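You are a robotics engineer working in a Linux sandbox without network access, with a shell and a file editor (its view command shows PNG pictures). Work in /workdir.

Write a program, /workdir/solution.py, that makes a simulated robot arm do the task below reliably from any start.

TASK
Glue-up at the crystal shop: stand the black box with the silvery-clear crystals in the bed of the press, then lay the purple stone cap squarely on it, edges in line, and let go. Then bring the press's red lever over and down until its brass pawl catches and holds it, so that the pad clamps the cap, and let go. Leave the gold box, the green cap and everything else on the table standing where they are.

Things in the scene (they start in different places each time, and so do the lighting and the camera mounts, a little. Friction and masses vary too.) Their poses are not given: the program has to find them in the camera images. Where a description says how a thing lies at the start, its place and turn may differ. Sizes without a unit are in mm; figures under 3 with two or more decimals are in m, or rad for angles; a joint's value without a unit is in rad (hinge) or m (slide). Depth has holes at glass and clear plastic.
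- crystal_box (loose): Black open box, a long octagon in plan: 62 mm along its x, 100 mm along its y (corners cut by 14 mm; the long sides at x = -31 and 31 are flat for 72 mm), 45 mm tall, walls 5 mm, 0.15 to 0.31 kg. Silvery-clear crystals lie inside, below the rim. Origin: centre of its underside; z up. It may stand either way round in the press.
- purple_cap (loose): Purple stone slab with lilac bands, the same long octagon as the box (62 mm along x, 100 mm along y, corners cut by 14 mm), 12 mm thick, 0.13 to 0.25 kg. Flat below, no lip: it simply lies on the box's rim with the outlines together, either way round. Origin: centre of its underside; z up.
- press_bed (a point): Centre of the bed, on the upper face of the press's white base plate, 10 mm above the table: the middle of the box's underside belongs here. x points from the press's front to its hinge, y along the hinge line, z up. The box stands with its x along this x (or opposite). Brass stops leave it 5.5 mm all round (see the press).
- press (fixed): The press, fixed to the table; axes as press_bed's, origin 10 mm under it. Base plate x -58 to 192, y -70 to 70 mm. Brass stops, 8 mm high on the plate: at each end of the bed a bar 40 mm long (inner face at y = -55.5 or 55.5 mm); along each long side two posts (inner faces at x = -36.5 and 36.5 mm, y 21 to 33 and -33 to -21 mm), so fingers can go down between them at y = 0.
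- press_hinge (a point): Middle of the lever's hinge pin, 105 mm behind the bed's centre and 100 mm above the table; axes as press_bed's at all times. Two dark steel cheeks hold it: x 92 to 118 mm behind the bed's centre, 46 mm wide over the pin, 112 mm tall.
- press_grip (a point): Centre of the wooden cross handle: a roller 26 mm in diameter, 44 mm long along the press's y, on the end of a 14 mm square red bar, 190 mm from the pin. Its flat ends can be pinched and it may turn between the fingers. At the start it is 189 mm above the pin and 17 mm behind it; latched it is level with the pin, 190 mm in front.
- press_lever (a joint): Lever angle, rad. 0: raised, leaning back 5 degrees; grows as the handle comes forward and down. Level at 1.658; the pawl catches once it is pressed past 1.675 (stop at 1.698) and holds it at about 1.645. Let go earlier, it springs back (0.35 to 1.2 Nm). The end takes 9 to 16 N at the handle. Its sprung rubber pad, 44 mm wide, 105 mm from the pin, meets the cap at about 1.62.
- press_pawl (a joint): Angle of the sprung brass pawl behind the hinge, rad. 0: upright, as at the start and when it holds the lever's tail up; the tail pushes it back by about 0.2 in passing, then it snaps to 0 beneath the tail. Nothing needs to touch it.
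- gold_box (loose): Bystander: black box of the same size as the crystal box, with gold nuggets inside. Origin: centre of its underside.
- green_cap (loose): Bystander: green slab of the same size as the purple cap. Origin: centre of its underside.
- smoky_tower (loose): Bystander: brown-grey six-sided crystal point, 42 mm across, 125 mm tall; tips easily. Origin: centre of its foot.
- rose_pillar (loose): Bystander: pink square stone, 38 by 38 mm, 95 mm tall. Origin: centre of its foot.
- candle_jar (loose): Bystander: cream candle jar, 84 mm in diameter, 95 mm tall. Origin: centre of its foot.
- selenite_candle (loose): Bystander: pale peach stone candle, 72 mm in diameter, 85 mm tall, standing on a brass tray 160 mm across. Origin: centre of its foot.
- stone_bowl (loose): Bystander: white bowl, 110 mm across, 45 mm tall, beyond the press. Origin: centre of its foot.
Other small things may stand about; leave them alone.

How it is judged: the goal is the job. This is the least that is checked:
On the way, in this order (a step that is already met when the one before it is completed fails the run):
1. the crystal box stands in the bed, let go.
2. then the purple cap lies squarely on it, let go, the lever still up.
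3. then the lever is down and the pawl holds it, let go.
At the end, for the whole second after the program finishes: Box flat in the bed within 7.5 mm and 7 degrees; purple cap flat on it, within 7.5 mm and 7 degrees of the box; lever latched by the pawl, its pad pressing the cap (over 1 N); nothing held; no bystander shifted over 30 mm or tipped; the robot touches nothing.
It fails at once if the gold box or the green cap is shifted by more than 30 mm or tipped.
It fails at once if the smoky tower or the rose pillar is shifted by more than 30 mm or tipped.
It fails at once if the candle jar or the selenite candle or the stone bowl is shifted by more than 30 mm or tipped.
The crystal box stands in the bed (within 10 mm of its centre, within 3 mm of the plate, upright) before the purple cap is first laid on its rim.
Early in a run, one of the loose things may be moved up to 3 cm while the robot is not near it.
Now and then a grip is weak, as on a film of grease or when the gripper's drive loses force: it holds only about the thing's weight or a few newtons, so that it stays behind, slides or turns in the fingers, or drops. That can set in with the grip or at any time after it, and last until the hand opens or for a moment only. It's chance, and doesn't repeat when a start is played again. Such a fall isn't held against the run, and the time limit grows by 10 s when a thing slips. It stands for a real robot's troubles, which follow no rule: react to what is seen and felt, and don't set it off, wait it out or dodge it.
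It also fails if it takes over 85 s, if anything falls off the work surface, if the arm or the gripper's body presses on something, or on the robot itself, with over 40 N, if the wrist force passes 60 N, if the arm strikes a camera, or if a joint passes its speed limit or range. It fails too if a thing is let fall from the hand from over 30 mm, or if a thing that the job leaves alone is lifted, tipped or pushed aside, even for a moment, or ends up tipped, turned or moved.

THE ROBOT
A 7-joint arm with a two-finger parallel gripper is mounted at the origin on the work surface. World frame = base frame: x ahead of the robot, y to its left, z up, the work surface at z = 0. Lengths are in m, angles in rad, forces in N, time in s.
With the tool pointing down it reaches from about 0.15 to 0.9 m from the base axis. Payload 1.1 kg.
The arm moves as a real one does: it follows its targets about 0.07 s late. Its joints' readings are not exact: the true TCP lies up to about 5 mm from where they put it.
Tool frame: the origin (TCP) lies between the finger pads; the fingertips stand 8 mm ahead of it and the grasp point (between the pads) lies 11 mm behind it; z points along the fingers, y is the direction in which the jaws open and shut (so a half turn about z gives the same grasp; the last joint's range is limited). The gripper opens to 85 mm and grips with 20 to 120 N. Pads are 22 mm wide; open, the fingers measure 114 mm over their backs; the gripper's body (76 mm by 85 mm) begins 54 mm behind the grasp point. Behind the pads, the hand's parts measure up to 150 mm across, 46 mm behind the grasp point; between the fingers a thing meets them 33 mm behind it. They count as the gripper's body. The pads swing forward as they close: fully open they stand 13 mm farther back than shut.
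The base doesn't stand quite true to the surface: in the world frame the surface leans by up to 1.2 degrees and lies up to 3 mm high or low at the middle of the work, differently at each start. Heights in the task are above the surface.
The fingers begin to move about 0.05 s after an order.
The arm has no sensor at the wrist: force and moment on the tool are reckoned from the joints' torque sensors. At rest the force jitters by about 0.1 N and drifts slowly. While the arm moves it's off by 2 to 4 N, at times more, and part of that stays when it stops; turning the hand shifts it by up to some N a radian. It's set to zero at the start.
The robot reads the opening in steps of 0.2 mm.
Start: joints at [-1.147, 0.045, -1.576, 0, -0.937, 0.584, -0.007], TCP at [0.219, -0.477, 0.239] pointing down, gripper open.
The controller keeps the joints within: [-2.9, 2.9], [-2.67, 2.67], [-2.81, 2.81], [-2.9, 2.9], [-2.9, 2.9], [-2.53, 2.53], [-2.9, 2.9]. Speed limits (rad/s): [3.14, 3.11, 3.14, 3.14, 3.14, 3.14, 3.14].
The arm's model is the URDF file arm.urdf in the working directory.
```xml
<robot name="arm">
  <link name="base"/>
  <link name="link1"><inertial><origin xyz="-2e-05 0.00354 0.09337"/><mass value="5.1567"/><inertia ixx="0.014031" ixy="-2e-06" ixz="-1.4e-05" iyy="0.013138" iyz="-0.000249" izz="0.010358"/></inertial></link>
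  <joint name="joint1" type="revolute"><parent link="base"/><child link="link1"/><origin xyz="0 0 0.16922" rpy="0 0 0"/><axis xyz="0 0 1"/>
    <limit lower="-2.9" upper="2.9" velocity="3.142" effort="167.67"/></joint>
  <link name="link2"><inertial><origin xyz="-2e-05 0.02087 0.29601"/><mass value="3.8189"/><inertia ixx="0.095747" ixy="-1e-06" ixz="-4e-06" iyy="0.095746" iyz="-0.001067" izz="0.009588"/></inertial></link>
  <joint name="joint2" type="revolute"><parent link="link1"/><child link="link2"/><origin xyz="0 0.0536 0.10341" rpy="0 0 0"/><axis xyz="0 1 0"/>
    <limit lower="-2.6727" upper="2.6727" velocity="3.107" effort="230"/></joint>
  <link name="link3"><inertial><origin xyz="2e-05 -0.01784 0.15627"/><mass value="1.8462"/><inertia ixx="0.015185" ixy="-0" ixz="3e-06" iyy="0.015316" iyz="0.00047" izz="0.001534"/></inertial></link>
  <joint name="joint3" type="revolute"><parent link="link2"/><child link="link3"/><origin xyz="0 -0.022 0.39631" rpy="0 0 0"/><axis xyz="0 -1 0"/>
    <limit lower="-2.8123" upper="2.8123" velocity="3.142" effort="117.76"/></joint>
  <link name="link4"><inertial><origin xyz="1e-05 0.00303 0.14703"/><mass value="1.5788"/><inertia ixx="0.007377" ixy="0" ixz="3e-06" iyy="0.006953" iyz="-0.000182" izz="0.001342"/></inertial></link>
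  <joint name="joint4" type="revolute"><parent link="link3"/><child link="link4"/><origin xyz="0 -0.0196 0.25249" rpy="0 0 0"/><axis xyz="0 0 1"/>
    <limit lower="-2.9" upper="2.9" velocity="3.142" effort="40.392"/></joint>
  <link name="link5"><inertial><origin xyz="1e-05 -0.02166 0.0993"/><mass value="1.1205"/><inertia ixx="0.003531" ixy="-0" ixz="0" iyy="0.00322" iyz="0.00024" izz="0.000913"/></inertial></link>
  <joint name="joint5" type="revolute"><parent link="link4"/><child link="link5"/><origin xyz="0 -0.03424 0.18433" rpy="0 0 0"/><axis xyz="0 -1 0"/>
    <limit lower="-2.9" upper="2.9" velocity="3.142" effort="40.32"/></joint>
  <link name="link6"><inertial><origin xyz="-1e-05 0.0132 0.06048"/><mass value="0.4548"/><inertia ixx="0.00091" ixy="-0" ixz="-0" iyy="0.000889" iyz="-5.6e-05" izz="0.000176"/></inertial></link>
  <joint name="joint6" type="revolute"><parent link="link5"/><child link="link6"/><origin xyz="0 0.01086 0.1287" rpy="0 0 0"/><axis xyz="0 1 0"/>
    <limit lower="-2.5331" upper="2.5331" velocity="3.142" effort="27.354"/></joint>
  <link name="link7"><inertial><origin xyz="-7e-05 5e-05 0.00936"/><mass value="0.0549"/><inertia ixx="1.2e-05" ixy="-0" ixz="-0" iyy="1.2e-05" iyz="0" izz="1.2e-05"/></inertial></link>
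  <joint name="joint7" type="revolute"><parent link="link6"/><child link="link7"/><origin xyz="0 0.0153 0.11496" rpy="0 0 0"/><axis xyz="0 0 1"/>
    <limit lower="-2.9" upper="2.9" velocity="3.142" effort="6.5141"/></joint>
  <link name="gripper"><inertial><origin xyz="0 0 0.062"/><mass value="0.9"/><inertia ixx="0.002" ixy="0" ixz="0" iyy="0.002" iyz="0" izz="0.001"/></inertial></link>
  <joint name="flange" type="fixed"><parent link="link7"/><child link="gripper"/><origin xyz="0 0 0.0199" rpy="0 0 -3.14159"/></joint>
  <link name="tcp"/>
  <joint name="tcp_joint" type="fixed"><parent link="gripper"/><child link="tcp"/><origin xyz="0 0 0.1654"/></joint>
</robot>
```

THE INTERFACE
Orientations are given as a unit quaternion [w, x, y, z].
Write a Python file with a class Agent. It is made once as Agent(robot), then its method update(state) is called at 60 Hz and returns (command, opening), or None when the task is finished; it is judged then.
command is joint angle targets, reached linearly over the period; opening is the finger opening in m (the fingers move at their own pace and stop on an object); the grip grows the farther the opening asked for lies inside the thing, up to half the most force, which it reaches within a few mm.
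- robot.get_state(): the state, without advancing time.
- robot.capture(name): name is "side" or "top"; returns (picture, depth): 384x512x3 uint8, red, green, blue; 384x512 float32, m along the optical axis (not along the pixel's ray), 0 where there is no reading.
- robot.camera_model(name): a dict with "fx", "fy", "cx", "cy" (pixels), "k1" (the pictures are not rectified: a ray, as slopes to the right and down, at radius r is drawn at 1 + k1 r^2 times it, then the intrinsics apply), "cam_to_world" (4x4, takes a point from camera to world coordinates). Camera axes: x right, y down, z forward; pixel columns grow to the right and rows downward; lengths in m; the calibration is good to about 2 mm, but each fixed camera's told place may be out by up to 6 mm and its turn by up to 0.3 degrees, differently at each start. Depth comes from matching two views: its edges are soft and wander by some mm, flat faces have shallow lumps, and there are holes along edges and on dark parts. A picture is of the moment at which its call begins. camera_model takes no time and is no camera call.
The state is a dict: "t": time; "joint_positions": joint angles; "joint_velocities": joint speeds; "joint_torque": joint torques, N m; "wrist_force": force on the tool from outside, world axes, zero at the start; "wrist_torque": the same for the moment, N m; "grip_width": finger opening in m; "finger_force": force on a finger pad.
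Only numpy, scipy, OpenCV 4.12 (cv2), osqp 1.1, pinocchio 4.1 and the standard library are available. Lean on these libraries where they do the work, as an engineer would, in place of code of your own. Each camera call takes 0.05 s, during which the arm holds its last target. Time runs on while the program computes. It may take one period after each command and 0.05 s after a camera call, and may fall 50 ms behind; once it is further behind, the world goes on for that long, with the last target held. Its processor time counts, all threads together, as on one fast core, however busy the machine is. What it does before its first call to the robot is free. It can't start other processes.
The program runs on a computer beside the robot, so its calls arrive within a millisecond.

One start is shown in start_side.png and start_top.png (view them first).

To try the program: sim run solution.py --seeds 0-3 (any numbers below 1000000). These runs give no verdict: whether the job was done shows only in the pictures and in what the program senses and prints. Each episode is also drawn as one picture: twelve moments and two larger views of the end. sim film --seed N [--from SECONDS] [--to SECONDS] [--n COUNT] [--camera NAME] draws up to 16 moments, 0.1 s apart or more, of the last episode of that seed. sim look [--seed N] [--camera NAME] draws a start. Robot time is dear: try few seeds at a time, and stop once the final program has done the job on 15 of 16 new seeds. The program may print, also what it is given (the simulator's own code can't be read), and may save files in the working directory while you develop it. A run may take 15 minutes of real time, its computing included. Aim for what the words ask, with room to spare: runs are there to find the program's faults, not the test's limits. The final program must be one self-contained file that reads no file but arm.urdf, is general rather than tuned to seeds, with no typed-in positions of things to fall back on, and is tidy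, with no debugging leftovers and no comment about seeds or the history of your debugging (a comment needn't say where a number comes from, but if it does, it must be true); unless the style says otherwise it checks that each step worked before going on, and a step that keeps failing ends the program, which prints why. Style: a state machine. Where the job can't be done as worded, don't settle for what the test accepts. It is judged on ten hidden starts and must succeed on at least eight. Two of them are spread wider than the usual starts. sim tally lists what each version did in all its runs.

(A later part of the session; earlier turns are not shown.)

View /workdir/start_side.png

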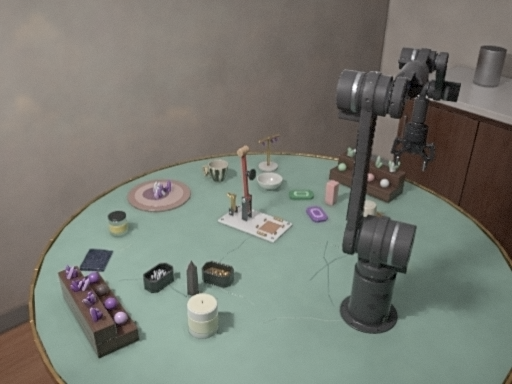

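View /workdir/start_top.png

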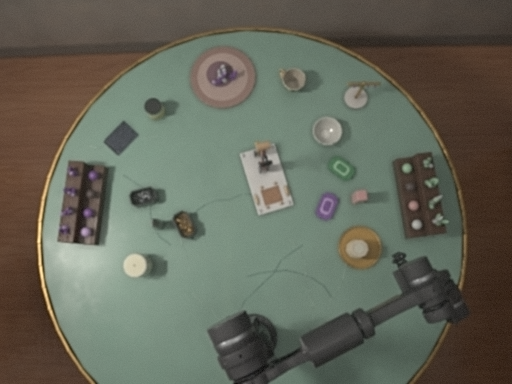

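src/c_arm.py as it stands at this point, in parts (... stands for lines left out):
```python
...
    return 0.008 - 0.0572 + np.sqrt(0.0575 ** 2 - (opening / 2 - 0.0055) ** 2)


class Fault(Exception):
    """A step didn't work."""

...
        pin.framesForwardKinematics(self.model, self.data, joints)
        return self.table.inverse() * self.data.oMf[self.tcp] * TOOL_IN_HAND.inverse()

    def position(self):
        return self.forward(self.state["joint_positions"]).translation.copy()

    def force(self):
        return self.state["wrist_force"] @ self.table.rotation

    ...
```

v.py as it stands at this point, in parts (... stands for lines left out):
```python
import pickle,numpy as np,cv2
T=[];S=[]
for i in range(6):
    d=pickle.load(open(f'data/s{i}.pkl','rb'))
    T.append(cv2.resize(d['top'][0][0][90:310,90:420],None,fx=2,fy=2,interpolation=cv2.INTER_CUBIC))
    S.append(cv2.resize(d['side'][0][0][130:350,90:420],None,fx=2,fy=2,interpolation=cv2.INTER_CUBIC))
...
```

```bash
cd /workdir; python3 - <<'E'
s=open('src/b_vision.py').read()
s=s[:s.index('class TopView')]
s=s.replace('''def blobs(mask, close, trim):
    """The separate patches of a mask, with gaps closed and thin parts trimmed off (pixels)."""''','''def blobs(mask, close, trim, areas):
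    """The patches of a mask within a range of areas, gaps closed and thin parts trimmed (pixels)."""''')
s=s.replace('''    count, labels = cv2.connectedComponents(cv2.morphologyEx(mask, cv2.MORPH_OPEN, disc(trim)))
    return [labels == label for label in range(1, count)]''','''    count, labels, stats, _ = cv2.connectedComponentsWithStats(cv2.morphologyEx(mask, cv2.MORPH_OPEN, disc(trim)))
    return [labels == k for k in range(1, count) if areas[0] < stats[k, cv2.CC_STAT_AREA] < areas[1]]''')
s=s.replace("np.abs(errors - slopes @ change) < 0.8","np.abs(errors - slopes @ change) < 1.0")
s=s.replace('''def fit_surface(''','''def best_fit(found, least=0.55):
    """The frame of the best of some (frame, quality) fits, or None if none is good."""
    frame, quality = max(found, key=lambda fit: fit[1], default=(None, 0.0))
    return frame if quality > least else None


def fit_surface(''')
s+='''class TopView:
    """One look from the top camera, which must already be in the table frame."""

    def __init__(self, camera, picture, depth, wrist):
        self.camera, self.picture = camera, picture
        above = camera.frame.translation[2]
        level = fit_surface(camera.cloud(depth))[1][2]
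        self.cloud = camera.cloud(depth * above / (above - level))  # takes out the depth's bias
        self.height = self.cloud[..., 2]
        self.relative = (picture + 3) / (self.table_colour() + 3)
        self.tint = purpleness(100 * self.relative)
        raised = cv2.morphologyEx((~(self.height < 0.14)).astype(np.uint8), cv2.MORPH_OPEN, disc(3))
        labels = cv2.connectedComponents(raised)[1]
        column, row = np.clip(camera.project(wrist), 0, (511, 383)).astype(int)
        arm = (labels == labels[row, column]) & (raised > 0)
        self.arm = cv2.dilate(arm.astype(np.uint8), disc(11)) > 0

    def table_colour(self):
        """The colour that the bare table has, or would have, at each pixel."""
        flat = np.abs(self.height) < 0.02
        tint = purpleness(self.picture)
        bare = (flat & (np.abs(tint - np.median(tint[flat])) < 0.06)).astype(np.float32)
        layers = cv2.resize(np.dstack([self.picture * bare[..., None], bare]), (128, 96), interpolation=cv2.INTER_AREA)
        layers = cv2.GaussianBlur(layers, (0, 0), 6) + 0.001 * layers.mean((0, 1))
        return cv2.resize(layers[..., :3] / layers[..., 3:], (512, 384))

    def typical_height(self, mask):
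        heights = self.height[mask & np.isfinite(self.height)]
        return np.median(heights) if len(heights) else np.nan

    def find_press(self):
        """The frame of the press, on the table under the bed's centre, or None."""
        found = []
        for least in (0.05, 0.08, 0.11):
            plate = (self.tint > least) & (self.relative.mean(-1) > 0.6)
            for blob in blobs(plate | (self.height > 0.06), 3, 21, (1500, 4500)):
                centre, short, long, turn = rectangle(self.camera.at_height(blob, PLATE_TOP))
                tall = self.cloud[blob & (self.height > 0.06)]
                if abs(short - 2 * PLATE_Y) > 0.03 or abs(long - np.ptp(PLATE_X)) > 0.05 or len(tall) < 10:
                    continue
                back = np.array([-np.sin(turn), np.cos(turn)])
                back *= np.sign((tall[:, :2].mean(0) - centre) @ back)
                guess = pose(*(centre - back * (long / 2 + PLATE_X[0])), 0.0, np.arctan2(back[1], back[0]))
                found.append(fit_standing(self.camera, self.tint, PLATE_SHAPE, guess))
        return best_fit(found)

    def octagons(self, masks, inside, shape, support):
        """Fit the shape to each patch of about its size; support(point) is the height it stands at."""
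        found = []
        for blob in itertools.chain(*(blobs(mask, 5, 7, (220, 800)) for mask in masks)):
            base = support(self.camera.at_height(blob, 0.04).mean(0))
            centre, short, long, turn = rectangle(self.camera.at_height(blob, base + shape[:, 2].mean()))
            if 0.045 < short < 0.088 and 0.080 < long < 0.125 and np.linalg.norm(centre) < 0.88:
                found.append(fit_standing(self.camera, inside, shape, pose(*centre, base, turn)))
        return found

    def middle_of(self, frame, shape):
        return self.camera.hull_mask(apply(frame, shape[8:] * (0.6, 0.7, 1.0)))

    def find_box(self, support):
        """The black box with something bright in it that isn't gold, or None."""
        def has_crystals(frame):
            middle = self.middle_of(frame, BOX_SHAPE)
            red, green, blue = self.relative[middle].T
            sparkle = np.percentile(green, 95) - np.percentile(green, 10)
            return red.mean() < 1.35 * blue.mean() and sparkle > 0.2 and not self.typical_height(middle) < 0.008

        masks = [self.relative[..., 1] < most for most in (0.36, 0.46, 0.56)]
        found = self.octagons(masks, -self.picture[..., 1], BOX_SHAPE, support)
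        return best_fit([fit for fit in found if has_crystals(fit[0])], 0.5)

    def find_cap(self, support):
        """The flat purple slab, or None."""
        def is_slab(frame):
            middle = self.middle_of(frame, CAP_SHAPE)
            return self.tint[middle].mean() > 0.22 and not self.typical_height(middle) > frame.translation[2] + 0.04

        found = self.octagons([self.tint > least for least in (0.18, 0.24, 0.30)], self.tint, CAP_SHAPE, support)
        return best_fit([fit for fit in found if is_slab(fit[0])])

    def clutter(self, ignore):
        """Points on top of whatever stands on the table outside the `ignore` mask, erring high."""
        height = cv2.medianBlur(np.nan_to_num(self.height).astype(np.float32), 3)
        peak = cv2.dilate(height, disc(5))
        coloured = (np.abs(self.tint) > 0.08) | (np.abs(self.relative[..., 0] - self.relative[..., 2]) > 0.25)
        coloured = cv2.morphologyEx((coloured | (self.relative[..., 1] < 0.45)).astype(np.uint8), cv2.MORPH_OPEN, disc(3))
        keep = ~ignore & ~self.arm
        standing = keep & np.isfinite(self.height) & (height > np.where(coloured, 0.02, 0.03))
        tops = np.column_stack([self.cloud[standing, :2], 1.1 * peak[standing] + 0.015])
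        flat = self.camera.at_height(keep & (coloured > 0) & (height <= 0.02), 0.012)
        unseen = self.camera.at_height(self.arm, 0.0) + 0.13 * Z
        return np.vstack([tops, flat, unseen])


'''
open('src/b_vision.py','w').write(s)

s=open('src/c_arm.py').read()
s=s[:s.index('    def move(')]
s=s.replace('''    def position(self):
        return self.forward(self.state["joint_positions"]).translation.copy()
''','''    def frame(self):
        return self.forward(self.state["joint_positions"])

    def position(self):
        return self.frame().translation.copy()
''')
s=s.replace('''    def force(self):''','''    def holds(self, width):
        return abs(self.state["grip_width"] - width) < 0.005

    def force(self):''')
s+='''    def move(self, *legs, blend=0.35, settle=0.1, watch=None):
        """Follow (spot, speed) legs with rounded corners. watch() may raise a Fault on the way."""
        spots, times = [self.spot], [0.0]
        for spot, speed in legs:
            change = spot - spots[-1]
            times.append(times[-1] + max(np.linalg.norm(change[:3]) / speed, np.abs(change[3:]).max() / 1.4, 1e-4))
            spots.append(spot)
        window = np.hanning(round(blend / DT) + 2)[1:-1]
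        clock = np.arange(-blend, times[-1] + blend + 2 * DT, DT)
        track = np.column_stack([np.convolve(np.interp(clock, times, values), window / window.sum(), "valid")
                                 for values in np.transpose(spots)])
        allowed = max(18.0, np.linalg.norm(self.force()) + 8.0)
        for spot in track:
            if np.linalg.norm(self.force()) > allowed:
                self.give_way()
                raise Fault("the hand ran into something")
            if watch is not None:
                watch()
            self.command(spot)
            yield
        yield from self.wait(settle)

    def give_way(self):
        """Drop the lead that the target has over the arm, and with it the push."""
        self.command(spot_at(self.position(), *self.spot[3:]))

    def centre_on(self, spot):
        """Take out the sideways error that friction leaves after a move."""
        for _ in range(2):
            error = (spot[:3] - self.position()) * (1, 1, 0)
            if np.linalg.norm(error) > 0.0006:
                yield from self.move((shifted(self.spot, error), 0.05), blend=0.1, settle=0.12)

    def feel(self, direction, distance, speed=0.015, threshold=5.0):
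        """Creep along a direction until something resists. Returns the TCP's place then, or None."""
        start, travelled, forces = self.spot, 0.0, []
        for tick in itertools.count(1):
            forces.append(-self.force() @ direction)
            settled = np.median(forces[10:max(15, tick - 12)][-20:]) if tick > 15 else forces[0] + 4.0
            if forces[-1] > min(settled + threshold, 20.0):
                place = self.position()
                self.command(shifted(self.spot, direction * ((place - self.spot[:3]) @ direction)))
                return place
            if travelled >= distance:
                return None
            travelled += speed * DT * min(1.0, tick / 6)
            self.command(shifted(start, direction * travelled))
            yield

    def set_fingers(self, opening):
        """Move the fingers and wait until they stand still."""
        self.opening = opening
        widths = []
        while len(widths) < 14 or (np.ptp(widths[-7:]) > 0.0003 and len(widths) < 90):
            widths.append(self.state["grip_width"])
            yield

    def grip(self, width):
        """Close on a thing of this width, and once more if the grip comes out weak."""
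        opening = self.opening
        yield from self.set_fingers(width - 0.015)
        if self.holds(width) and self.state["finger_force"] < FIRM_GRIP:
            yield from self.set_fingers(opening)
            yield from self.set_fingers(width - 0.015)
        if not self.holds(width):
            raise Fault(f"the fingers closed to {1000 * self.state['grip_width']:.0f} mm, not {1000 * width:.0f}")


'''
open('src/c_arm.py','w').write(s)
s=open('src/a_head.py').read()
s=s.replace('''0.085, 0.022, 0.011
''','''0.085, 0.022, 0.011
FIRM_GRIP = 15.0  # N
''').replace("import enum\nimport itertools\n","import collections\nimport enum\nimport itertools\n")
s=s.replace('''def prism(''','''def block(xs, ys, zs):
    return np.array(list(itertools.product(xs, ys, zs)))


def prism(''').replace("prism(list(itertools.product(PLATE_X, (-PLATE_Y, PLATE_Y))), PLATE_TOP)\n",'''block(PLATE_X, (-PLATE_Y, PLATE_Y), (0.0, PLATE_TOP))
PRESS_PARTS = [  # with the lever up: plate and stops, cheeks and pawl, pad, lever
    block(PLATE_X, (-PLATE_Y, PLATE_Y), (0.0, PLATE_TOP + STOP_HEIGHT)),
    block((0.092, 0.180), (-0.023, 0.023), (0.0, 0.120)),
    block((0.075, 0.120), (-0.022, 0.022), (0.0, 0.232)),
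    block((0.098, 0.136), (-0.022, 0.022), (0.0, 0.303)),
]

# tips: how far above its underside the fingertips hold it; carry: its height on the way.
Thing = collections.namedtuple("Thing", "name shape height tips carry")
BOX = Thing("crystal box", BOX_SHAPE, BOX_HEIGHT, 0.018, 0.045)
CAP = Thing("purple cap", CAP_SHAPE, CAP_HEIGHT, 0.0015, 0.069)
''')
open('src/a_head.py','w').write(s)
E
cat > src/d_plan.py <<'E'
# ---------------------------------------------------------------- keeping clear

def hand_discs(opening):
    """The hand as upright discs: rows of (x, y, height of the underside, radius) in its frame."""
    halves = [(opening / 2 + 0.005, -tips_ahead(opening), 0.012), (opening / 2 + 0.004, 0.020, 0.015),
              (0.057 - (FULL_OPEN - opening) / 5, 0.040, 0.019), (0.030, 0.040, 0.022)]
    return np.array([(side * x, 0.0, z, radius) for side in (-1, 1) for x, z, radius in halves]
                    + [(0.0, 0.0, 0.062, 0.050)])


def load_discs(in_hand):
    return np.column_stack([apply(in_hand, np.outer((-0.021, 0.0, 0.021), Y)), np.full(3, 0.034)])


def hand_blocks(width):
    """Corners of blocks that cover the fingers, the knuckles and the body."""
    fingers = [block((side * width / 2, side * (width / 2 + 0.017)), (-0.013, 0.013), (-tips_ahead(width), 0.045))
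               for side in (-1, 1)]
    return fingers + [block((-0.076, 0.076), (-0.021, 0.021), (0.036, 0.11)),
                      block((-0.045, 0.045), (-0.04, 0.04), (0.06, 0.2))]


def place_points(spots, points):
    """Points of the hand's frame in the table frame, for an array of spots."""
    yaw, roll = spots[..., 3:4], spots[..., 4:5]
    x, y, z = points.T[:3]
    y, z = y * np.cos(roll) - z * np.sin(roll), y * np.sin(roll) + z * np.cos(roll)
    x, y = x * np.cos(yaw) - y * np.sin(yaw), x * np.sin(yaw) + y * np.cos(yaw)
    return spots[..., None, :3] + np.stack([x, y, z], -1)


class Obstacles:
    """A height map, kept as the distance to the nearest thing that reaches above each level."""

    CELL, LEVEL, LEVELS, HEADROOM = 0.003, 0.005, 66, 0.006
    CORNER, CELLS = np.array([0.0, -0.75]), (340, 500)

    def __init__(self, clutter, solids):
        heights = np.zeros(self.CELLS, np.float32)
        inside = np.all((clutter[:, :2] > self.CORNER) & (clutter[:, :2] < (1.0, 0.74)), axis=1)
        np.maximum.at(heights, self.cells(clutter[inside]), clutter[inside, 2])
        self.to_clutter = self.distances(heights > 0)
        for corners in solids:
            hull = cv2.convexHull(np.column_stack(self.cells(corners)[::-1]).astype(np.int32))
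            heights = np.maximum(heights, cv2.fillConvexPoly(np.zeros_like(heights), hull, corners[:, 2].max()))
        self.to_level = np.array([self.distances(heights > max(k * self.LEVEL - self.HEADROOM, 0.0))
                                  for k in range(self.LEVELS)])

    def distances(self, occupied):
        return cv2.distanceTransform((~occupied).astype(np.uint8), cv2.DIST_L2, 5) * self.CELL

    def cells(self, points):
        index = np.round((points[..., :2] - self.CORNER) / self.CELL).astype(int)
        return tuple(np.clip(index[..., k], 0, self.CELLS[k] - 1) for k in (0, 1))

    def clearance(self, spots, discs):
        """The least sideways gap of the discs and of the wrist motor, for each of the spots."""
        wrist = place_points(spots, np.array([0.26 * Z]))
        to_right = np.cross(wrist, Z) / np.linalg.norm(wrist[..., :2], axis=-1, keepdims=True)
        centres = np.concatenate([place_points(spots, discs), wrist + to_right * [[0.0], [0.055], [0.11]]], -2)
        level = np.clip((centres[..., 2] / self.LEVEL).astype(int), 0, self.LEVELS - 1)
        return (self.to_level[(level, *self.cells(centres))] - np.append(discs[:, 3], [0.045] * 3)).min(-1)

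    def route(self, start, goal, heights, discs, load=None):
        """Three spots at one of the heights: over the start, a bend, and over the goal.

        A low and short way is preferred, and one on which a load doesn't pass over anything.
        """
        grid = block(np.arange(0.24, 0.8, 0.05), np.arange(-0.55, 0.56, 0.05), (0.0,))[:, :2]
        bends = np.vstack([(start[:2] + goal[:2]) / 2, grid])
        lengths = np.linalg.norm(bends - start[:2], axis=1) + np.linalg.norm(bends - goal[:2], axis=1)
        reach = np.linalg.norm(bends, axis=1)
        usable = (lengths < lengths[0] + 0.35) & (reach > 0.22) & (reach < 0.8)
        options = [(*bend, 0.0, *(start[3:] + share * (goal[3:] - start[3:])))
                   for bend in bends[usable] for share in (0.5, 0.0, 1.0)]
        ways = np.stack(np.broadcast_arrays(start, np.array(options), goal), 1)
        legs = np.diff(ways, axis=1)
        effort = np.maximum(np.linalg.norm(legs[..., :2], axis=-1), 0.2 * np.abs(legs[..., 3])).sum(1)
        samples = (ways[:, :2, None] + np.linspace(0, 1, 20)[:, None] * legs[:, :, None]).reshape(len(ways), -1, 5)
        if load is not None:
            discs = np.vstack([discs, load])
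            over = self.to_clutter[self.cells(samples)] < 0.065
            effort = effort * (1 + 3 * over.mean(1))
        effort += 10 * np.maximum(0.22 - np.linalg.norm(samples[..., :2], axis=-1).min(1), 0)
        choices = []
        for height in heights:
            samples[..., 2] = ways[..., 2] = height
            gaps = self.clearance(samples, discs)
            lack = np.maximum(min(0.03, gaps[0, 0], gaps[0, -1]) - gaps.min(1), 0)
            cost = effort + 3 * height + 20 * lack + 2 * np.maximum(0.03 - gaps, 0).mean(1)
            cost += 200 * np.maximum(0.004 - gaps.min(1), 0)
            best = cost.argmin()
            choices.append((cost[best], gaps[best].min(), ways[best].copy()))
            if gaps[best].min() > 0.025:
                break
        _, gap, way = min(choices, key=lambda choice: choice[0])
        if gap < -0.008:
            raise Fault("there is no clear way")
        return way


E
cat > src/e_job.py <<'E'
# ---------------------------------------------------------------- the job

class State(enum.Enum):
    SURVEY = enum.auto()
    FEEL_BED = enum.auto()
    INSPECT = enum.auto()
    GRASP = enum.auto()
    CARRY = enum.auto()
    SET_DOWN = enum.auto()
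    GRASP_LEVER = enum.auto()
    PRESS_LEVER = enum.auto()
    CHECK_LATCH = enum.auto()
    RECOVER = enum.auto()
    DONE = enum.auto()
    FAILED = enum.auto()


TRAVEL_HEIGHTS = (0.17, 0.23, 0.34)
TRAVEL_SPEED, CARRY_SPEED = 0.40, 0.25
GATE = 0.04  # the bed is entered and left this far in front of it, under the lever's raised pad
MOST_TRIES = 4
LAST_TOUCH_UP = 52.0  # s; later there is no time to better a cap that lies nearly square


def misfit(frame, goal):
    """How far (m) and by what turn (rad) a box or cap is from a goal, either way round."""
    error = goal.inverse() * frame
    return np.linalg.norm(error.translation[:2]), abs(half_turn(yaw_of(error)))


def handle_at(angle, radius=LEVER_RADIUS):
    """The handle's centre in the press's frame."""
    return HINGE + radius * np.array([-np.sin(angle - LEVER_LEAN), 0.0, np.cos(angle - LEVER_LEAN)])


class Agent:
    """The state machine. Each state is a generator that moves the arm and returns the next state."""

    def __init__(self, robot):
        self.top, self.side = Camera(robot, "top"), Camera(robot, "side")
        self.arm = Arm(robot.get_state())
        self.tries = collections.Counter()
        self.press = None       # frame of the press
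        self.bed_felt = False
        self.obstacles = None
        self.box = None         # frame of the box, once it is known to stand in the bed
        self.thing = None       # what is being fetched,
        self.source = None      # its frame where it was found,
        self.goal = None        # the frame it is to have,
        self.in_hand = None     # its frame in the hand's while it is held,
        self.landed = None      # and its frame where it was felt to land
        self.machine = self.run()

    def update(self, state):
        self.arm.state = state
        try:
            next(self.machine)
        except StopIteration:
            return None
        return self.arm.joints, self.arm.opening

    def run(self):
        steps = {State.SURVEY: self.survey, State.FEEL_BED: self.feel_bed, State.INSPECT: self.inspect,
                 State.GRASP: self.grasp, State.CARRY: self.carry, State.SET_DOWN: self.set_down,
                 State.GRASP_LEVER: self.grasp_lever, State.PRESS_LEVER: self.press_lever,
                 State.CHECK_LATCH: self.check_latch, State.RECOVER: self.recover}
        state = State.SURVEY
        while state in steps:
            try:
                state = yield from steps[state]()
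            except Fault as fault:
                self.report(f"{state.name}: {fault}")
                self.tries[state] += 1
                state = State.RECOVER if self.tries[state] < MOST_TRIES else State.FAILED
        self.report("the job is done" if state is State.DONE else "giving up: that step keeps failing")

    def report(self, text):
        print(f"{self.arm.state['t']:5.1f} s  {text}")

    # ------------------------------------------------------------ states

    def survey(self):
        """Find the table and the press, and bring the side camera into line with the top one."""
        yield
        picture, depth = self.top.capture(4)
        if self.arm.spot is None:
            plane, middle = fit_surface(self.top.cloud(depth))
            table = pose(z=-plane[:2] @ middle[:2], pitch=-plane[0], roll=plane[1])
            self.arm.set_table(table)
            for camera in (self.top, self.side):
                camera.frame = table.inverse() * camera.frame
        view = TopView(self.top, picture, depth, self.wrist())
        self.press = view.find_press()
        if self.press is None:
            raise Fault("the press isn't to be seen")
        across = self.side.frame.rotation[:, :2].copy()
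        plate = apply(self.press, PLATE_SHAPE)
        shift, quality = fit_outline(self.side, purpleness(self.side.capture(3)[0]), lambda p: plate + across @ p,
                                     [0.02, 0.02], reaches=(7, 4, 2, 2))
        if quality > 0.5:
            self.side.frame = pose(*(-across @ shift)) * self.side.frame
        self.map_obstacles(view)
        return State.FEEL_BED

    def feel_bed(self):
        """Touch the plate and the stops with shut fingers, and move the table frame to match."""
        arm, press = self.arm, self.press
        yaw = self.nearest_yaw(press.translation, yaw_of(press))

        def at(*point):
            return spot_at(press.act(np.array(point)), yaw)

        def touch(start, direction, distance, speed):
            yield from arm.move((at(*start), 0.15), blend=0.2, settle=0.0)
            place = yield from arm.feel(press.rotation @ direction, distance, speed)
            if place is None:
                raise Fault("the press isn't where it was seen")
            return press.actInv(place)

        def find_middle(start, axis, free, doubt):
            """The middle between two stops that leave the TCP `free` to either side."""
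            first = yield from touch(start + axis * (free - doubt), axis, 2 * doubt + 0.004, 0.025)
            middle = first @ axis - free
            second = yield from touch(start + axis * (middle - free + 0.009), -axis, 0.017, 0.025)
            if abs((first - second) @ axis - 2 * free) > 0.004:
                raise Fault("the stops don't feel as far apart as they are")
            return (first + second) @ axis / 2

        arm.opening = 0.0
        floor = PLATE_TOP + tips_ahead(0.0)
        yield from self.travel(at(0.0, 0.0, floor + 0.02))
        height = (yield from touch((0.0, 0.0, floor + 0.013), -Z, 0.028, 0.014))[2]
        skim = (height + 0.003) * Z
        yield from arm.move((at(*skim), 0.05), blend=0.1, settle=0.0)
        y = yield from find_middle(skim, Y, BAR_Y - PAD_WIDTH / 2, 0.021)
        x = yield from find_middle(skim + (y - POST_Y) * Y, X, POST_X - SHUT_TIPS / 2, 0.021)
        yield from arm.move((at(x, y - POST_Y, height + 0.02), 0.1), blend=0.15, settle=0.0)
        arm.set_table(arm.table * pose(*(press.rotation @ (x, y, height - floor))))
        self.bed_felt = True
        return State.INSPECT

    def inspect(self):
        """Look at the table with the arm out of the way, and choose what is to be done next."""
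        view = yield from self.look()
        cap = view.find_cap(self.support)
        capped = cap is not None and self.box is not None and cap.translation[2] > BOX_HEIGHT
        if not capped:
            bed = self.press * pose(z=PLATE_TOP)
            box = view.find_box(self.support)
            if box is None:
                raise Fault("the crystal box isn't to be seen standing")
            self.confirm_box(box, bed)
            if self.box is None:
                return self.fetch(view, BOX, box, bed)
        if cap is None:
            raise Fault("the purple cap isn't to be seen lying flat")
        rim = self.box * pose(z=BOX_HEIGHT)
        offset, turn = misfit(cap, rim)
        slack = 1.0 if self.arm.state["t"] < LAST_TOUCH_UP else 1.6
        if offset > 0.0035 * slack or turn > np.radians(3.0) * slack:
            return self.fetch(view, CAP, cap, rim)
        self.report(f"the cap lies on the box, seen {1000 * offset:.1f} mm and {np.degrees(turn):.1f} deg off")
        self.map_obstacles(view)
        return State.GRASP_LEVER

    def grasp(self):
        arm, thing = self.arm, self.thing
        spot, arm.opening = self.choose_grasp()
        base, tips = self.source.translation[2], tips_ahead(arm.opening) + dip(spot)
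        on_press = 0.0 < base < BOX_HEIGHT
        doubt = 0.006 + on_press * STOP_HEIGHT

        def tips_at(height):
            return spot_at((*spot[:2], height + tips), *spot[3:])

        top = base + thing.height
        yield from self.travel(tips_at(top + doubt))
        yield from arm.centre_on(spot)
        if thing is CAP and base < BOX_HEIGHT:  # too thin to trust the table's height: feel for it
            place = yield from arm.feel(-Z, top + doubt + 0.008)
            if place is None or place[2] - tips > top + doubt - 0.011:
                raise Fault("the fingertips didn't come down beside the cap")
            spot[2] += place[2] - tips - base
            self.source.translation[2] = place[2] - tips
        elif (yield from arm.feel(-Z, min(2 * doubt, arm.spot[2] - spot[2]), 0.018)) is not None:
            raise Fault(f"a finger landed on the {thing.name}")
        yield from arm.move((spot_at((*arm.spot[:2], spot[2]), *spot[3:]), 0.06), blend=0.15, settle=0.05)
        yield from arm.grip(WIDTH)
        along = hand_frame(spot).inverse() * self.source.translation
        self.in_hand = pose(0.0, along[1], along[2], roll=-spot[4])
        return State.CARRY

    def carry(self):
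        """Bring the thing low over the table to above its goal, and see how it sits in the hand."""
        arm = self.arm
        hover = self.holding_spot(pose(z=self.thing.carry - self.goal.translation[2]) * self.goal, self.placing_yaw(arm.spot[3]))
        yield from self.travel(hover)
        yield from arm.wait(0.1)
        self.in_hand = self.see_in_hand()
        self.watch_load()
        spot = self.holding_spot(self.goal, arm.spot[3])
        if abs(spot[4]) > 0.5 or spot[2] - tips_ahead(WIDTH) - dip(spot) < self.goal.translation[2] - 0.003:
            raise Fault(f"the {self.thing.name} has turned or slid too far in the fingers")
        return State.SET_DOWN

    def set_down(self):
        arm = self.arm
        spot = self.holding_spot(self.goal, arm.spot[3])
        above = 0.006 + (STOP_HEIGHT if self.thing is BOX else 0.0)
        yield from arm.move((spot_at((*spot[:2], arm.spot[2]), *spot[3:]), 0.08), (shifted(spot, above * Z), 0.08),
                            blend=0.25, watch=self.watch_load)
        yield from arm.centre_on(spot)
        place = yield from arm.feel(-Z, above + 0.007)
        yield from arm.wait(0.1)
        if place is not None and abs(place[2] - spot[2]) < 0.0045:
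            frame = arm.frame() * self.in_hand
            self.landed = pose(*frame.translation[:2], self.goal.translation[2], yaw_of(frame))
        yield from self.let_go()
        return State.INSPECT

    def grasp_lever(self):
        arm = self.arm
        self.count_attempt("lever")
        handle = self.press.act(handle_at(0.0))
        spot = spot_at(handle - GRASP_BEHIND_TCP * Z, self.nearest_yaw(handle, yaw_of(self.press) + np.pi / 2))
        arm.opening = HANDLE_WIDTH + 0.028
        way = self.obstacles.route(spot_at((*arm.spot[:2], 0.0), *arm.spot[3:]), spot, TRAVEL_HEIGHTS[-1:],
                                   hand_discs(arm.opening))
        yield from arm.move(*((point, TRAVEL_SPEED) for point in way), (spot, 0.1))
        yield from arm.centre_on(spot)
        yield from arm.grip(HANDLE_WIDTH)
        return State.PRESS_LEVER

    def press_lever(self):
        """Swing the handle down to the lever's stop, yielding sideways; then ease off and let go."""
        arm, press = self.arm, self.press
        start, zero = arm.spot, arm.force()
        angle, rate, give = 0.0, 0.0, np.zeros(3)

        def step():
            if not arm.holds(HANDLE_WIDTH):
                raise Fault("the handle slipped out of the fingers")
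            forward = (handle_at(angle + 1e-4) - handle_at(angle)) / (1e-4 * LEVER_RADIUS)
            force = (arm.force() - zero) @ press.rotation
            sideways = force - forward * (force @ forward)
            size = np.linalg.norm(sideways)
            if size > 30.0:
                raise Fault("the lever jams")
            give[:] += 0.0015 * DT * sideways * max(0.0, 1 - 4.0 / max(size, 1e-6))
            arm.command(shifted(start, press.rotation @ (handle_at(angle) - handle_at(0.0) + give)))
            return -force @ forward

        while step() < STOP_FORCE:
            if angle > LEVER_STOP + 0.16:
                raise Fault("the lever's stop wasn't felt")
            rate = min(rate + 1.5 * DT, 0.7, np.sqrt(0.07 ** 2 + 2 * 1.2 * max(LEVER_PAD - angle, 0.0)))
            angle += rate * DT
            yield
        if angle < LEVER_PAD:
            raise Fault("the lever is blocked")
        stop = angle
        while angle > stop - (LEVER_STOP - LEVER_HELD) - 0.03 and step() > 1.5:
            angle -= 0.1 * DT
            yield
        yield from arm.set_fingers(HANDLE_WIDTH + 0.028)
        yield from arm.move((shifted(arm.spot, 0.05 * Z), 0.1), settle=0.0)
        return State.CHECK_LATCH

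    def check_latch(self):
        view = yield from self.look()
        handle = block((-0.006, 0.006), (-0.012, 0.012), (0.01,)) + handle_at(LEVER_HELD)
        if not view.typical_height(self.top.hull_mask(apply(self.press, handle))) > HINGE[2] / 2:
            raise Fault("the pawl didn't hold the lever")
        return State.DONE

    def recover(self):
        """Get the hand empty and free, then take the job up again from what is seen."""
        arm = self.arm
        yield from arm.wait(0.3)
        if self.in_hand is not None and arm.state["grip_width"] > arm.opening + 0.002:
            yield from self.put_back()
        elif arm.opening > 0.0:
            self.in_hand = None
            yield from arm.set_fingers(max(arm.opening, 0.078))
        if not self.bed_felt:
            if self.press is not None:
                yield from self.park()
            return State.SURVEY
        if self.tries["lever"] and arm.spot[2] > HINGE[2] - 0.05:
            yield from arm.move((shifted(arm.spot, 0.05 * Z), 0.1))
        return State.INSPECT

    # ------------------------------------------------------------ what is where

    def wrist(self):
        return self.arm.position() + 0.3 * Z

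    def look(self):
        yield from self.park()
        return TopView(self.top, *self.top.capture(3), self.wrist())

    def support(self, point):
        """The height of what a thing rests on that is centred over this point."""
        if self.box is not None and np.all(np.abs(self.box.actInv(point)[:2]) < (WIDTH / 2, LENGTH / 2)):
            return PLATE_TOP + BOX_HEIGHT
        x, y, _ = self.press.actInv(point)
        return PLATE_TOP if PLATE_X[0] - 0.02 < x < PLATE_X[1] + 0.02 and abs(y) < PLATE_Y + 0.02 else 0.0

    def confirm_box(self, seen, bed):
        """Note whether the box stands in the bed. The hand knows its place better than the camera."""
        felt = self.box if self.box is not None else self.landed
        seen = pose(*seen.translation[:2], PLATE_TOP, yaw_of(seen))
        self.box = None
        if felt is not None and np.all(np.less(misfit(seen, felt), (0.004, np.radians(4)))):
            self.box = felt
        elif np.all(np.less(misfit(seen, bed), (0.004, np.radians(3)))):
            self.box = seen

    def map_obstacles(self, view, without=None):
        """Map everything but the body with the corners `without`; the press is put in as it is known."""
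        solids = [apply(self.press, part) for part in PRESS_PARTS]
        if self.box is not None:
            solids.append(apply(self.box, BOX_SHAPE))
        known = np.any([self.top.hull_mask(corners) for corners in solids], axis=0)
        ignore = cv2.dilate(known.astype(np.uint8), disc(9))
        if without is not None:
            ignore |= cv2.dilate(self.top.hull_mask(without).astype(np.uint8), disc(7))
        self.obstacles = Obstacles(view.clutter(ignore > 0), solids)

    def see_in_hand(self):
        """The held thing's frame in the hand's. It can only slide along the pads and turn between them."""
        picture = self.side.capture(3)[0]
        inside = purpleness(picture) if self.thing is CAP else -picture[..., 1]
        hand = self.arm.frame()
        hidden = np.any([self.side.hull_mask(apply(hand, part)) for part in hand_blocks(WIDTH)], axis=0)
        hidden = cv2.dilate(hidden.astype(np.uint8), disc(3)) > 0

        def fit(slide, sink, turn):
            def slipped(p):
                return pose(p[0], slide + p[1], p[2] - sink, p[3], roll=turn + p[4]) * self.in_hand

            params, quality = fit_outline(self.side, inside, lambda p: apply(hand * slipped(p), self.thing.shape),
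                                          [0.0003, 0.01, 0.01, 0.003, 0.2], hidden)
            return slipped(params * (0, 1, 1, 0, 1)), quality

        fits = [fit(0.0, 0.0, 0.0)]
        if fits[0][1] < 0.8:
            guesses = itertools.product((0.0, -0.015, 0.015), (0.0, 0.015), (0.0, -0.4, 0.4, -0.9, 0.9))
            fits += [(frame, quality - 0.1) for frame, quality in itertools.starmap(fit, guesses)]
        return best_fit(fits, 0.5) or self.in_hand

    # ------------------------------------------------------------ handling

    def count_attempt(self, name):
        self.tries[name] += 1
        if self.tries[name] > MOST_TRIES:
            self.tries[State.INSPECT] = self.tries[State.GRASP_LEVER] = MOST_TRIES
            raise Fault(f"the {name} isn't in place after {MOST_TRIES} tries")

    def fetch(self, view, thing, source, goal):
        self.count_attempt(thing.name)
        self.thing, self.source, self.goal, self.landed = thing, source, goal, None
        self.map_obstacles(view, apply(source, thing.shape))
        return State.GRASP

    def nearest_yaw(self, point, yaw, start=None):
        start = self.arm.spot[3] if start is None else start
        return min(Arm.yaw_options(point, yaw), key=lambda option: abs(option - start))

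    def placing_yaw(self, start):
        return self.nearest_yaw(self.goal.translation, yaw_of(self.goal), start)

    def holding_spot(self, frame, near_yaw):
        """The spot at which the held thing has this level frame, either way round."""
        yaw = near_yaw + half_turn(yaw_of(frame) - near_yaw)
        hand = pose(*frame.translation, yaw) * self.in_hand.inverse()
        return spot_at(hand.translation, yaw, pin.rpy.matrixToRpy(hand.rotation)[0])

    def choose_grasp(self):
        """The spot and opening for a grasp across the thing: central and upright if there is room."""
        centre = self.source.translation
        choices = []
        for yaw, slide, roll, opening in itertools.product(
                Arm.yaw_options(centre, yaw_of(self.source)), (0.0, -0.008, 0.008, -0.016, 0.016),
                (0.0, -0.15, 0.15, -0.3, 0.3), (FULL_OPEN, 0.076)):
            spot = spot_at(pose(*centre, yaw).act(slide * Y), yaw, roll)
            spot[2] += self.thing.tips + tips_ahead(WIDTH) + dip(spot)
            gap = 1.0 if self.near_bed(spot) else self.obstacles.clearance(spot, hand_discs(opening))
            turning = abs(yaw - self.arm.spot[3]) + 2 * abs(self.placing_yaw(yaw) - yaw)
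            cost = 0.25 * abs(slide) + 0.025 * abs(roll) + 0.2 * (FULL_OPEN - opening) + 0.0001 * turning
            choices.append((cost - min(gap, 0.012), gap, spot, opening))
        _, gap, spot, opening = min(choices, key=lambda choice: choice[0])
        if gap < -0.008:
            raise Fault(f"there is no room for the hand at the {self.thing.name}")
        return spot, opening

    def watch_load(self):
        if self.in_hand is not None and not self.arm.holds(WIDTH):
            raise Fault(f"the {self.thing.name} slipped out of the fingers")

    def let_go(self):
        self.in_hand = None
        yield from self.arm.set_fingers(0.078)

    def put_back(self):
        """Set a badly held thing down on the table where it came from, as level as the hand can."""
        arm = self.arm
        spot = self.holding_spot(self.source, arm.spot[3])
        spot[4] = np.clip(spot[4], -0.5, 0.5)
        yield from self.let_go()

    # ------------------------------------------------------------ getting about

    def near_bed(self, spot):
        x, y, _ = self.press.actInv(spot[:3])
        return -GATE < x < 0.03 and abs(y) < 0.06 and spot[2] < 0.12

    def gate_of(self, spot):
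        """The spots by which the hand gets out from under the lever's pad, the last one in the open."""
        if not self.near_bed(spot):
            return [spot]
        above = spot.copy()
        if self.in_hand is None:
            above[2] = max(spot[2], PLATE_TOP + BOX_HEIGHT + CAP_HEIGHT + 0.007 + dip(spot))
        else:
            above[2] = max(spot[2], self.thing.carry - (hand_frame(spot) * self.in_hand).translation[2] + spot[2])
        return [spot, above, shifted(above, self.press.rotation @ X * (-GATE - self.press.actInv(spot[:3])[0]))]

    def travel(self, goal):
        """Go to a spot: straight up, across by a clear way, and straight down."""
        arm = self.arm
        leave, enter = self.gate_of(arm.spot), self.gate_of(goal)[::-1]
        if self.in_hand is None:
            speed = TRAVEL_SPEED
            way = self.obstacles.route(leave[-1], enter[0], TRAVEL_HEIGHTS, hand_discs(arm.opening))
        elif self.near_bed(arm.spot) and self.near_bed(goal):
            speed, way, leave, enter = CARRY_SPEED, [], leave[:2], enter[-1:]
        else:
            speed = CARRY_SPEED
            heights = max(goal[2], arm.spot[2]) + np.array([0.0, 0.03, 0.06, 0.11])
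            way = self.obstacles.route(leave[-1], enter[0], heights, hand_discs(WIDTH), load_discs(self.in_hand))
        spots = [*leave, *way, *enter]
        legs = [(b, speed if np.linalg.norm(b[:2] - a[:2]) > 0.045 else speed / 2 if abs(b[2] - a[2]) > 0.06 else 0.11)
                for a, b in zip(spots, spots[1:])]
        yield from arm.move(*legs, watch=self.watch_load)

    def park(self):
        """Fold the arm out of the top camera's way; to another side if a look has failed."""
        bearing = (0.0, 0.7, -0.7)[self.tries[State.INSPECT] % 3]
        point = 0.225 * np.array([np.cos(bearing), np.sin(bearing), 0.0]) + TRAVEL_HEIGHTS[0] * Z
        yaw = np.clip(self.arm.spot[3], bearing - np.pi / 2 - 2.0, bearing - np.pi / 2 + 2.0)
        yield from self.travel(spot_at(point, yaw))
E
python3 - <<'E'
s=open('/workdir/src/a_head.py').read()
s=s.replace("FIRM_GRIP = 15.0  # N\n","SHUT_TIPS = 0.013  # thickness of both fingertips together\nFIRM_GRIP = 15.0   # N on a pad\nSTOP_FORCE = 23.0  # N at the handle, more than the lever takes short of its stop\n")
open('/workdir/src/a_head.py','w').write(s)
s=open('/workdir/src/c_arm.py').read()
s=s.replace('''class Fault(''','''def dip(spot):
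    """How far the lower corner of a pad hangs below its middle when the hand leans."""
    return PAD_WIDTH / 2 * abs(np.sin(spot[4]))


class Fault(''')
open('/workdir/src/c_arm.py','w').write(s)
s=open('/workdir/src/e_job.py').read()
s=s.replace("hand_frame(spot).inverse() * self.source.translation","hand_frame(spot).actInv(self.source.translation)")
s=s.replace("        return best_fit(fits, 0.5) or self.in_hand\n","        seen = best_fit(fits, 0.5)\n        return self.in_hand if seen is None else seen\n")
open('/workdir/src/e_job.py','w').write(s)
E
cat > dev_tail.py <<'E'


# ---- development recorder (not part of the solution)
import pickle,os,time
np.set_printoptions(suppress=True,precision=1,linewidth=160)
_A=Agent
def _f(F): return None if F is None else (np.round(F.translation*1e3,1).tolist(),np.degrees(pin.rpy.matrixToRpy(F.rotation)).round(1).tolist())
class Rec:
    def __init__(s,r,o): s.r=r;s.o=o
    def get_state(s): return s.r.get_state()
    def camera_model(s,n): return s.r.camera_model(n)
    def capture(s,n):
        c=s.r.capture(n);s.o.caps.append((s.o.arm.state['t'],n,c[0],c[1].astype(np.float32)));return c
class Agent(_A):
    def __init__(s,robot):
        s.caps=[];s.log=[];s.ev=[];s.tag='';s.models={n:robot.camera_model(n) for n in('top','side')}
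        s.id='%04d'%(int(abs(s.models['top']['cam_to_world'][0,3])*1e6)%10000);print('id',s.id)
        for n in('survey','feel_bed','inspect','grasp','carry','set_down','grasp_lever','press_lever','check_latch','recover'):
            def w(f=getattr(s,n),n=n):
                s.tag=n;r=yield from f()
                if n=='feel_bed': print('  %.1f felt table'%s.arm.state['t'],_f(s.arm.table),'press',_f(s.press))
                if n=='set_down': print('  %.1f landed'%s.arm.state['t'],s.landed and _f(s.press.inverse()*s.landed))
                if n=='grasp': print('  %.1f grasped'%s.arm.state['t'],_f(s.source),s.arm.state['grip_width'],round(s.arm.state['finger_force']))
                return r
            setattr(s,n,w)
        super().__init__(Rec(robot,s))
    def see_in_hand(s):
        global best_fit
        b=best_fit;q=[]
        def bf(f,l): q.extend(x[1] for x in f);return b(f,l)
        best_fit=bf;r=super().see_in_hand();best_fit=b
        print('  in hand',_f(s.in_hand),'->',_f(r),'q %.2f %.2f'%(q[0],max(q)))
        s.ev.append(('hand',s.arm.state['t'],s.thing.name,s.side.frame.homogeneous,s.arm.frame().homogeneous,s.in_hand.homogeneous,r.homogeneous));return r
    def look(s):
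        v=yield from super().look()
        s.ev.append(('look',s.arm.state['t'],s.top.frame.homogeneous,s.wrist(),s.press.homogeneous,s.box and s.box.homogeneous,s.side.frame.homogeneous));return v
    def confirm_box(s,seen,bed):
        if seen.translation[2]>0: print('  box seen',_f(bed.inverse()*seen))
        super().confirm_box(seen,bed)
    def choose_grasp(s):
        sp,o=super().choose_grasp();print('  grasp slide %.0f roll %.2f open %.0f gap %.0f'%(1e3*np.linalg.norm(sp[:2]-s.source.translation[:2]),sp[4],o*1e3,1e3*min(1,s.obstacles.clearance(sp,hand_discs(o)))));return sp,o
    def save(s): pickle.dump(dict(caps=s.caps,log=s.log,ev=s.ev,models=s.models),open(f'data/r{s.id}.pkl','wb'))
    def update(s,st):
        try: r=super().update(st)
        except Exception: s.save();raise
        a=s.arm
        if a.spot is not None: s.log.append((st['t'],s.tag,a.spot.copy(),a.position(),a.force(),st['grip_width'],st['finger_force'],a.opening))
        if r is None or (st['t']>83 and len(s.log)%120==0): s.save()
        return r
E
cat > build.sh <<'E'
cd /workdir; cat src/a_head.py src/b_vision.py src/c_arm.py src/d_plan.py src/e_job.py > solution.py; cat solution.py dev_tail.py > dev.py
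E
sh build.sh; cat > t3.py <<'E'
import pickle,time
exec(open('solution.py').read())
class R:
    def __init__(s,d): s.d=d;s.i=0
    def get_state(s): return s.d['st']
    def camera_model(s,n): return s.d[n+'_m']
    def capture(s,n): s.i+=1;return s.d[n][s.i%6]
ims=[]
for i in range(6):
    r=R(pickle.load(open(f'data/s{i}.pkl','rb')));a=Agent(r);t=time.time();list(a.survey());t1=time.time()-t
    t=time.time();v=TopView(a.top,*a.top.capture(3),a.wrist());b=v.find_box(a.support);c=v.find_cap(a.support);print(i,t1,time.time()-t,b.translation,c.translation)
    for th,src in((BOX,b),(CAP,c)):
        a.fetch(v,th,src,a.press*pose(z=.01));sp,o=a.choose_grasp();print('  ',sp.round(3),o,a.obstacles.clearance(sp,hand_discs(o)))
        al=hand_frame(sp).actInv(src.translation);a.in_hand=pose(0,al[1],al[2],roll=-sp[4]);h=a.holding_spot(a.press*pose(z=th.carry),a.placing_yaw(sp[3]));t=time.time()
        w=a.obstacles.route(sp,a.gate_of(h)[-1],h[2]+np.array([0,.03,.06,.11]),hand_discs(WIDTH),load_discs(a.in_hand));print('     ',w.round(2).tolist(),round(time.time()-t,2))
        H=(a.obstacles.to_level==0).sum(0);im=cv2.applyColorMap((np.sqrt(H/66)*255).astype(np.uint8),cv2.COLORMAP_TURBO)
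        cv2.polylines(im,[np.column_stack(a.obstacles.cells(w)[::-1]).astype(np.int32)],False,(255,255,255));ims.append(im[::-1,::-1])
cv2.imwrite('pics/t.png',np.vstack([np.hstack(ims[k:k+4]) for k in(0,4,8)]))
E
python3 t3.py
```

View /workdir/pics/t.png

```text
0 0.32018399238586426 0.11800384521484375 [0.50099053 0.15302247 0.        ] [0.55865629 0.42541251 0.        ]
   [ 0.501  0.153  0.02  -3.514  0.   ] 0.085 0.09224187016487122
      [[0.5, 0.15, 0.07, -3.51, 0.0], [0.51, 0.06, 0.07, -3.33, 0.0], [0.52, -0.04, 0.07, -3.14, 0.0]] 0.02
   [ 0.559  0.425  0.004 -0.594  0.   ] 0.085 0.05428838431835174
      [[0.56, 0.43, 0.07, -0.59, 0.0], [0.64, 0.2, 0.07, 0.0, 0.0], [0.52, -0.04, 0.07, 0.0, 0.0]] 0.02
1 0.2880072593688965 0.12356758117675781 [0.56957153 0.31092702 0.        ] [ 0.44722455 -0.41058593  0.        ]
   [ 0.57   0.311  0.02  -3.335  0.   ] 0.085 0.05298138535022735
      [[0.57, 0.31, 0.07, -3.34, 0.0], [0.51, 0.19, 0.07, -3.29, 0.0], [0.44, 0.07, 0.07, -3.25, 0.0]] 0.02
   [ 0.449 -0.403  0.004 -3.357  0.   ] 0.076 0.014362799108028412
      [[0.45, -0.4, 0.07, -3.36, 0.0], [0.59, -0.35, 0.07, -3.36, 0.0], [0.44, 0.08, 0.07, -3.25, 0.0]] 0.03
2 0.31208252906799316 0.10673999786376953 [0.5561312  0.29163748 0.        ] [ 0.52996901 -0.32804233  0.        ]
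   [ 0.556  0.292  0.02  -2.978  0.   ] 0.085 0.019381393998861313
      [[0.56, 0.29, 0.07, -2.98, 0.0], [0.54, 0.25, 0.07, -2.98, 0.0], [0.41, 0.07, 0.07, -3.39, 0.0]] 0.02
   [ 0.53  -0.328  0.004 -2.21   0.   ] 0.085 0.03918139761686325
      [[0.53, -0.33, 0.07, -2.21, 0.0], [0.39, 0.05, 0.07, -3.39, 0.0], [0.41, 0.07, 0.07, -3.39, 0.0]] 0.02
3 0.2802093029022217 0.11221766471862793 [ 0.42710407 -0.29877157  0.        ] [ 0.63118094 -0.299834    0.        ]
   [ 0.427 -0.299  0.02  -2.721  0.   ] 0.085 0.09667907780408859
      [[0.43, -0.3, 0.07, -2.72, 0.0], [0.43, -0.11, 0.07, -2.91, 0.0], [0.43, 0.08, 0.07, -3.1, 0.0]] 0.02
   [ 0.631 -0.3    0.004 -1.779  0.   ] 0.085 0.0625162868499756
      [[0.63, -0.3, 0.07, -1.78, 0.0], [0.49, -0.1, 0.07, -2.44, 0.0], [0.43, 0.08, 0.07, -3.1, 0.0]] 0.02
4 0.2806434631347656 0.11655139923095703 [0.56616979 0.31275276 0.        ] [ 0.49131965 -0.27409897  0.        ]
   [ 0.566  0.313  0.02  -1.843  0.   ] 0.085 0.05965117812156677
      [[0.57, 0.31, 0.07, -1.84, 0.0], [0.53, 0.18, 0.07, -2.62, 0.0], [0.5, 0.04, 0.07, -3.4, 0.0]] 0.02
   [ 0.491 -0.274  0.004 -2.919  0.   ] 0.085 0.03313489383459091
      [[0.49, -0.27, 0.07, -2.92, 0.0], [0.49, -0.12, 0.07, -3.16, 0.0], [0.5, 0.04, 0.07, -3.4, 0.0]] 0.03
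5 0.2849092483520508 0.1430981159210205 [ 0.61329388 -0.31608722  0.        ] [0.42759983 0.24763182 0.        ]
   [ 0.613 -0.316  0.02  -4.062  0.   ] 0.085 0.06835348218679428
      [[0.61, -0.32, 0.07, -4.06, 0.0], [0.55, -0.15, 0.07, -4.06, 0.0], [0.49, 0.01, 0.07, -3.28, 0.0]] 0.03
   [ 0.428  0.248  0.004 -3.313  0.   ] 0.085 0.047772099077701566
      [[0.43, 0.25, 0.07, -3.31, 0.0], [0.46, 0.13, 0.07, -3.29, 0.0], [0.49, 0.01, 0.07, -3.28, 0.0]] 0.02
```

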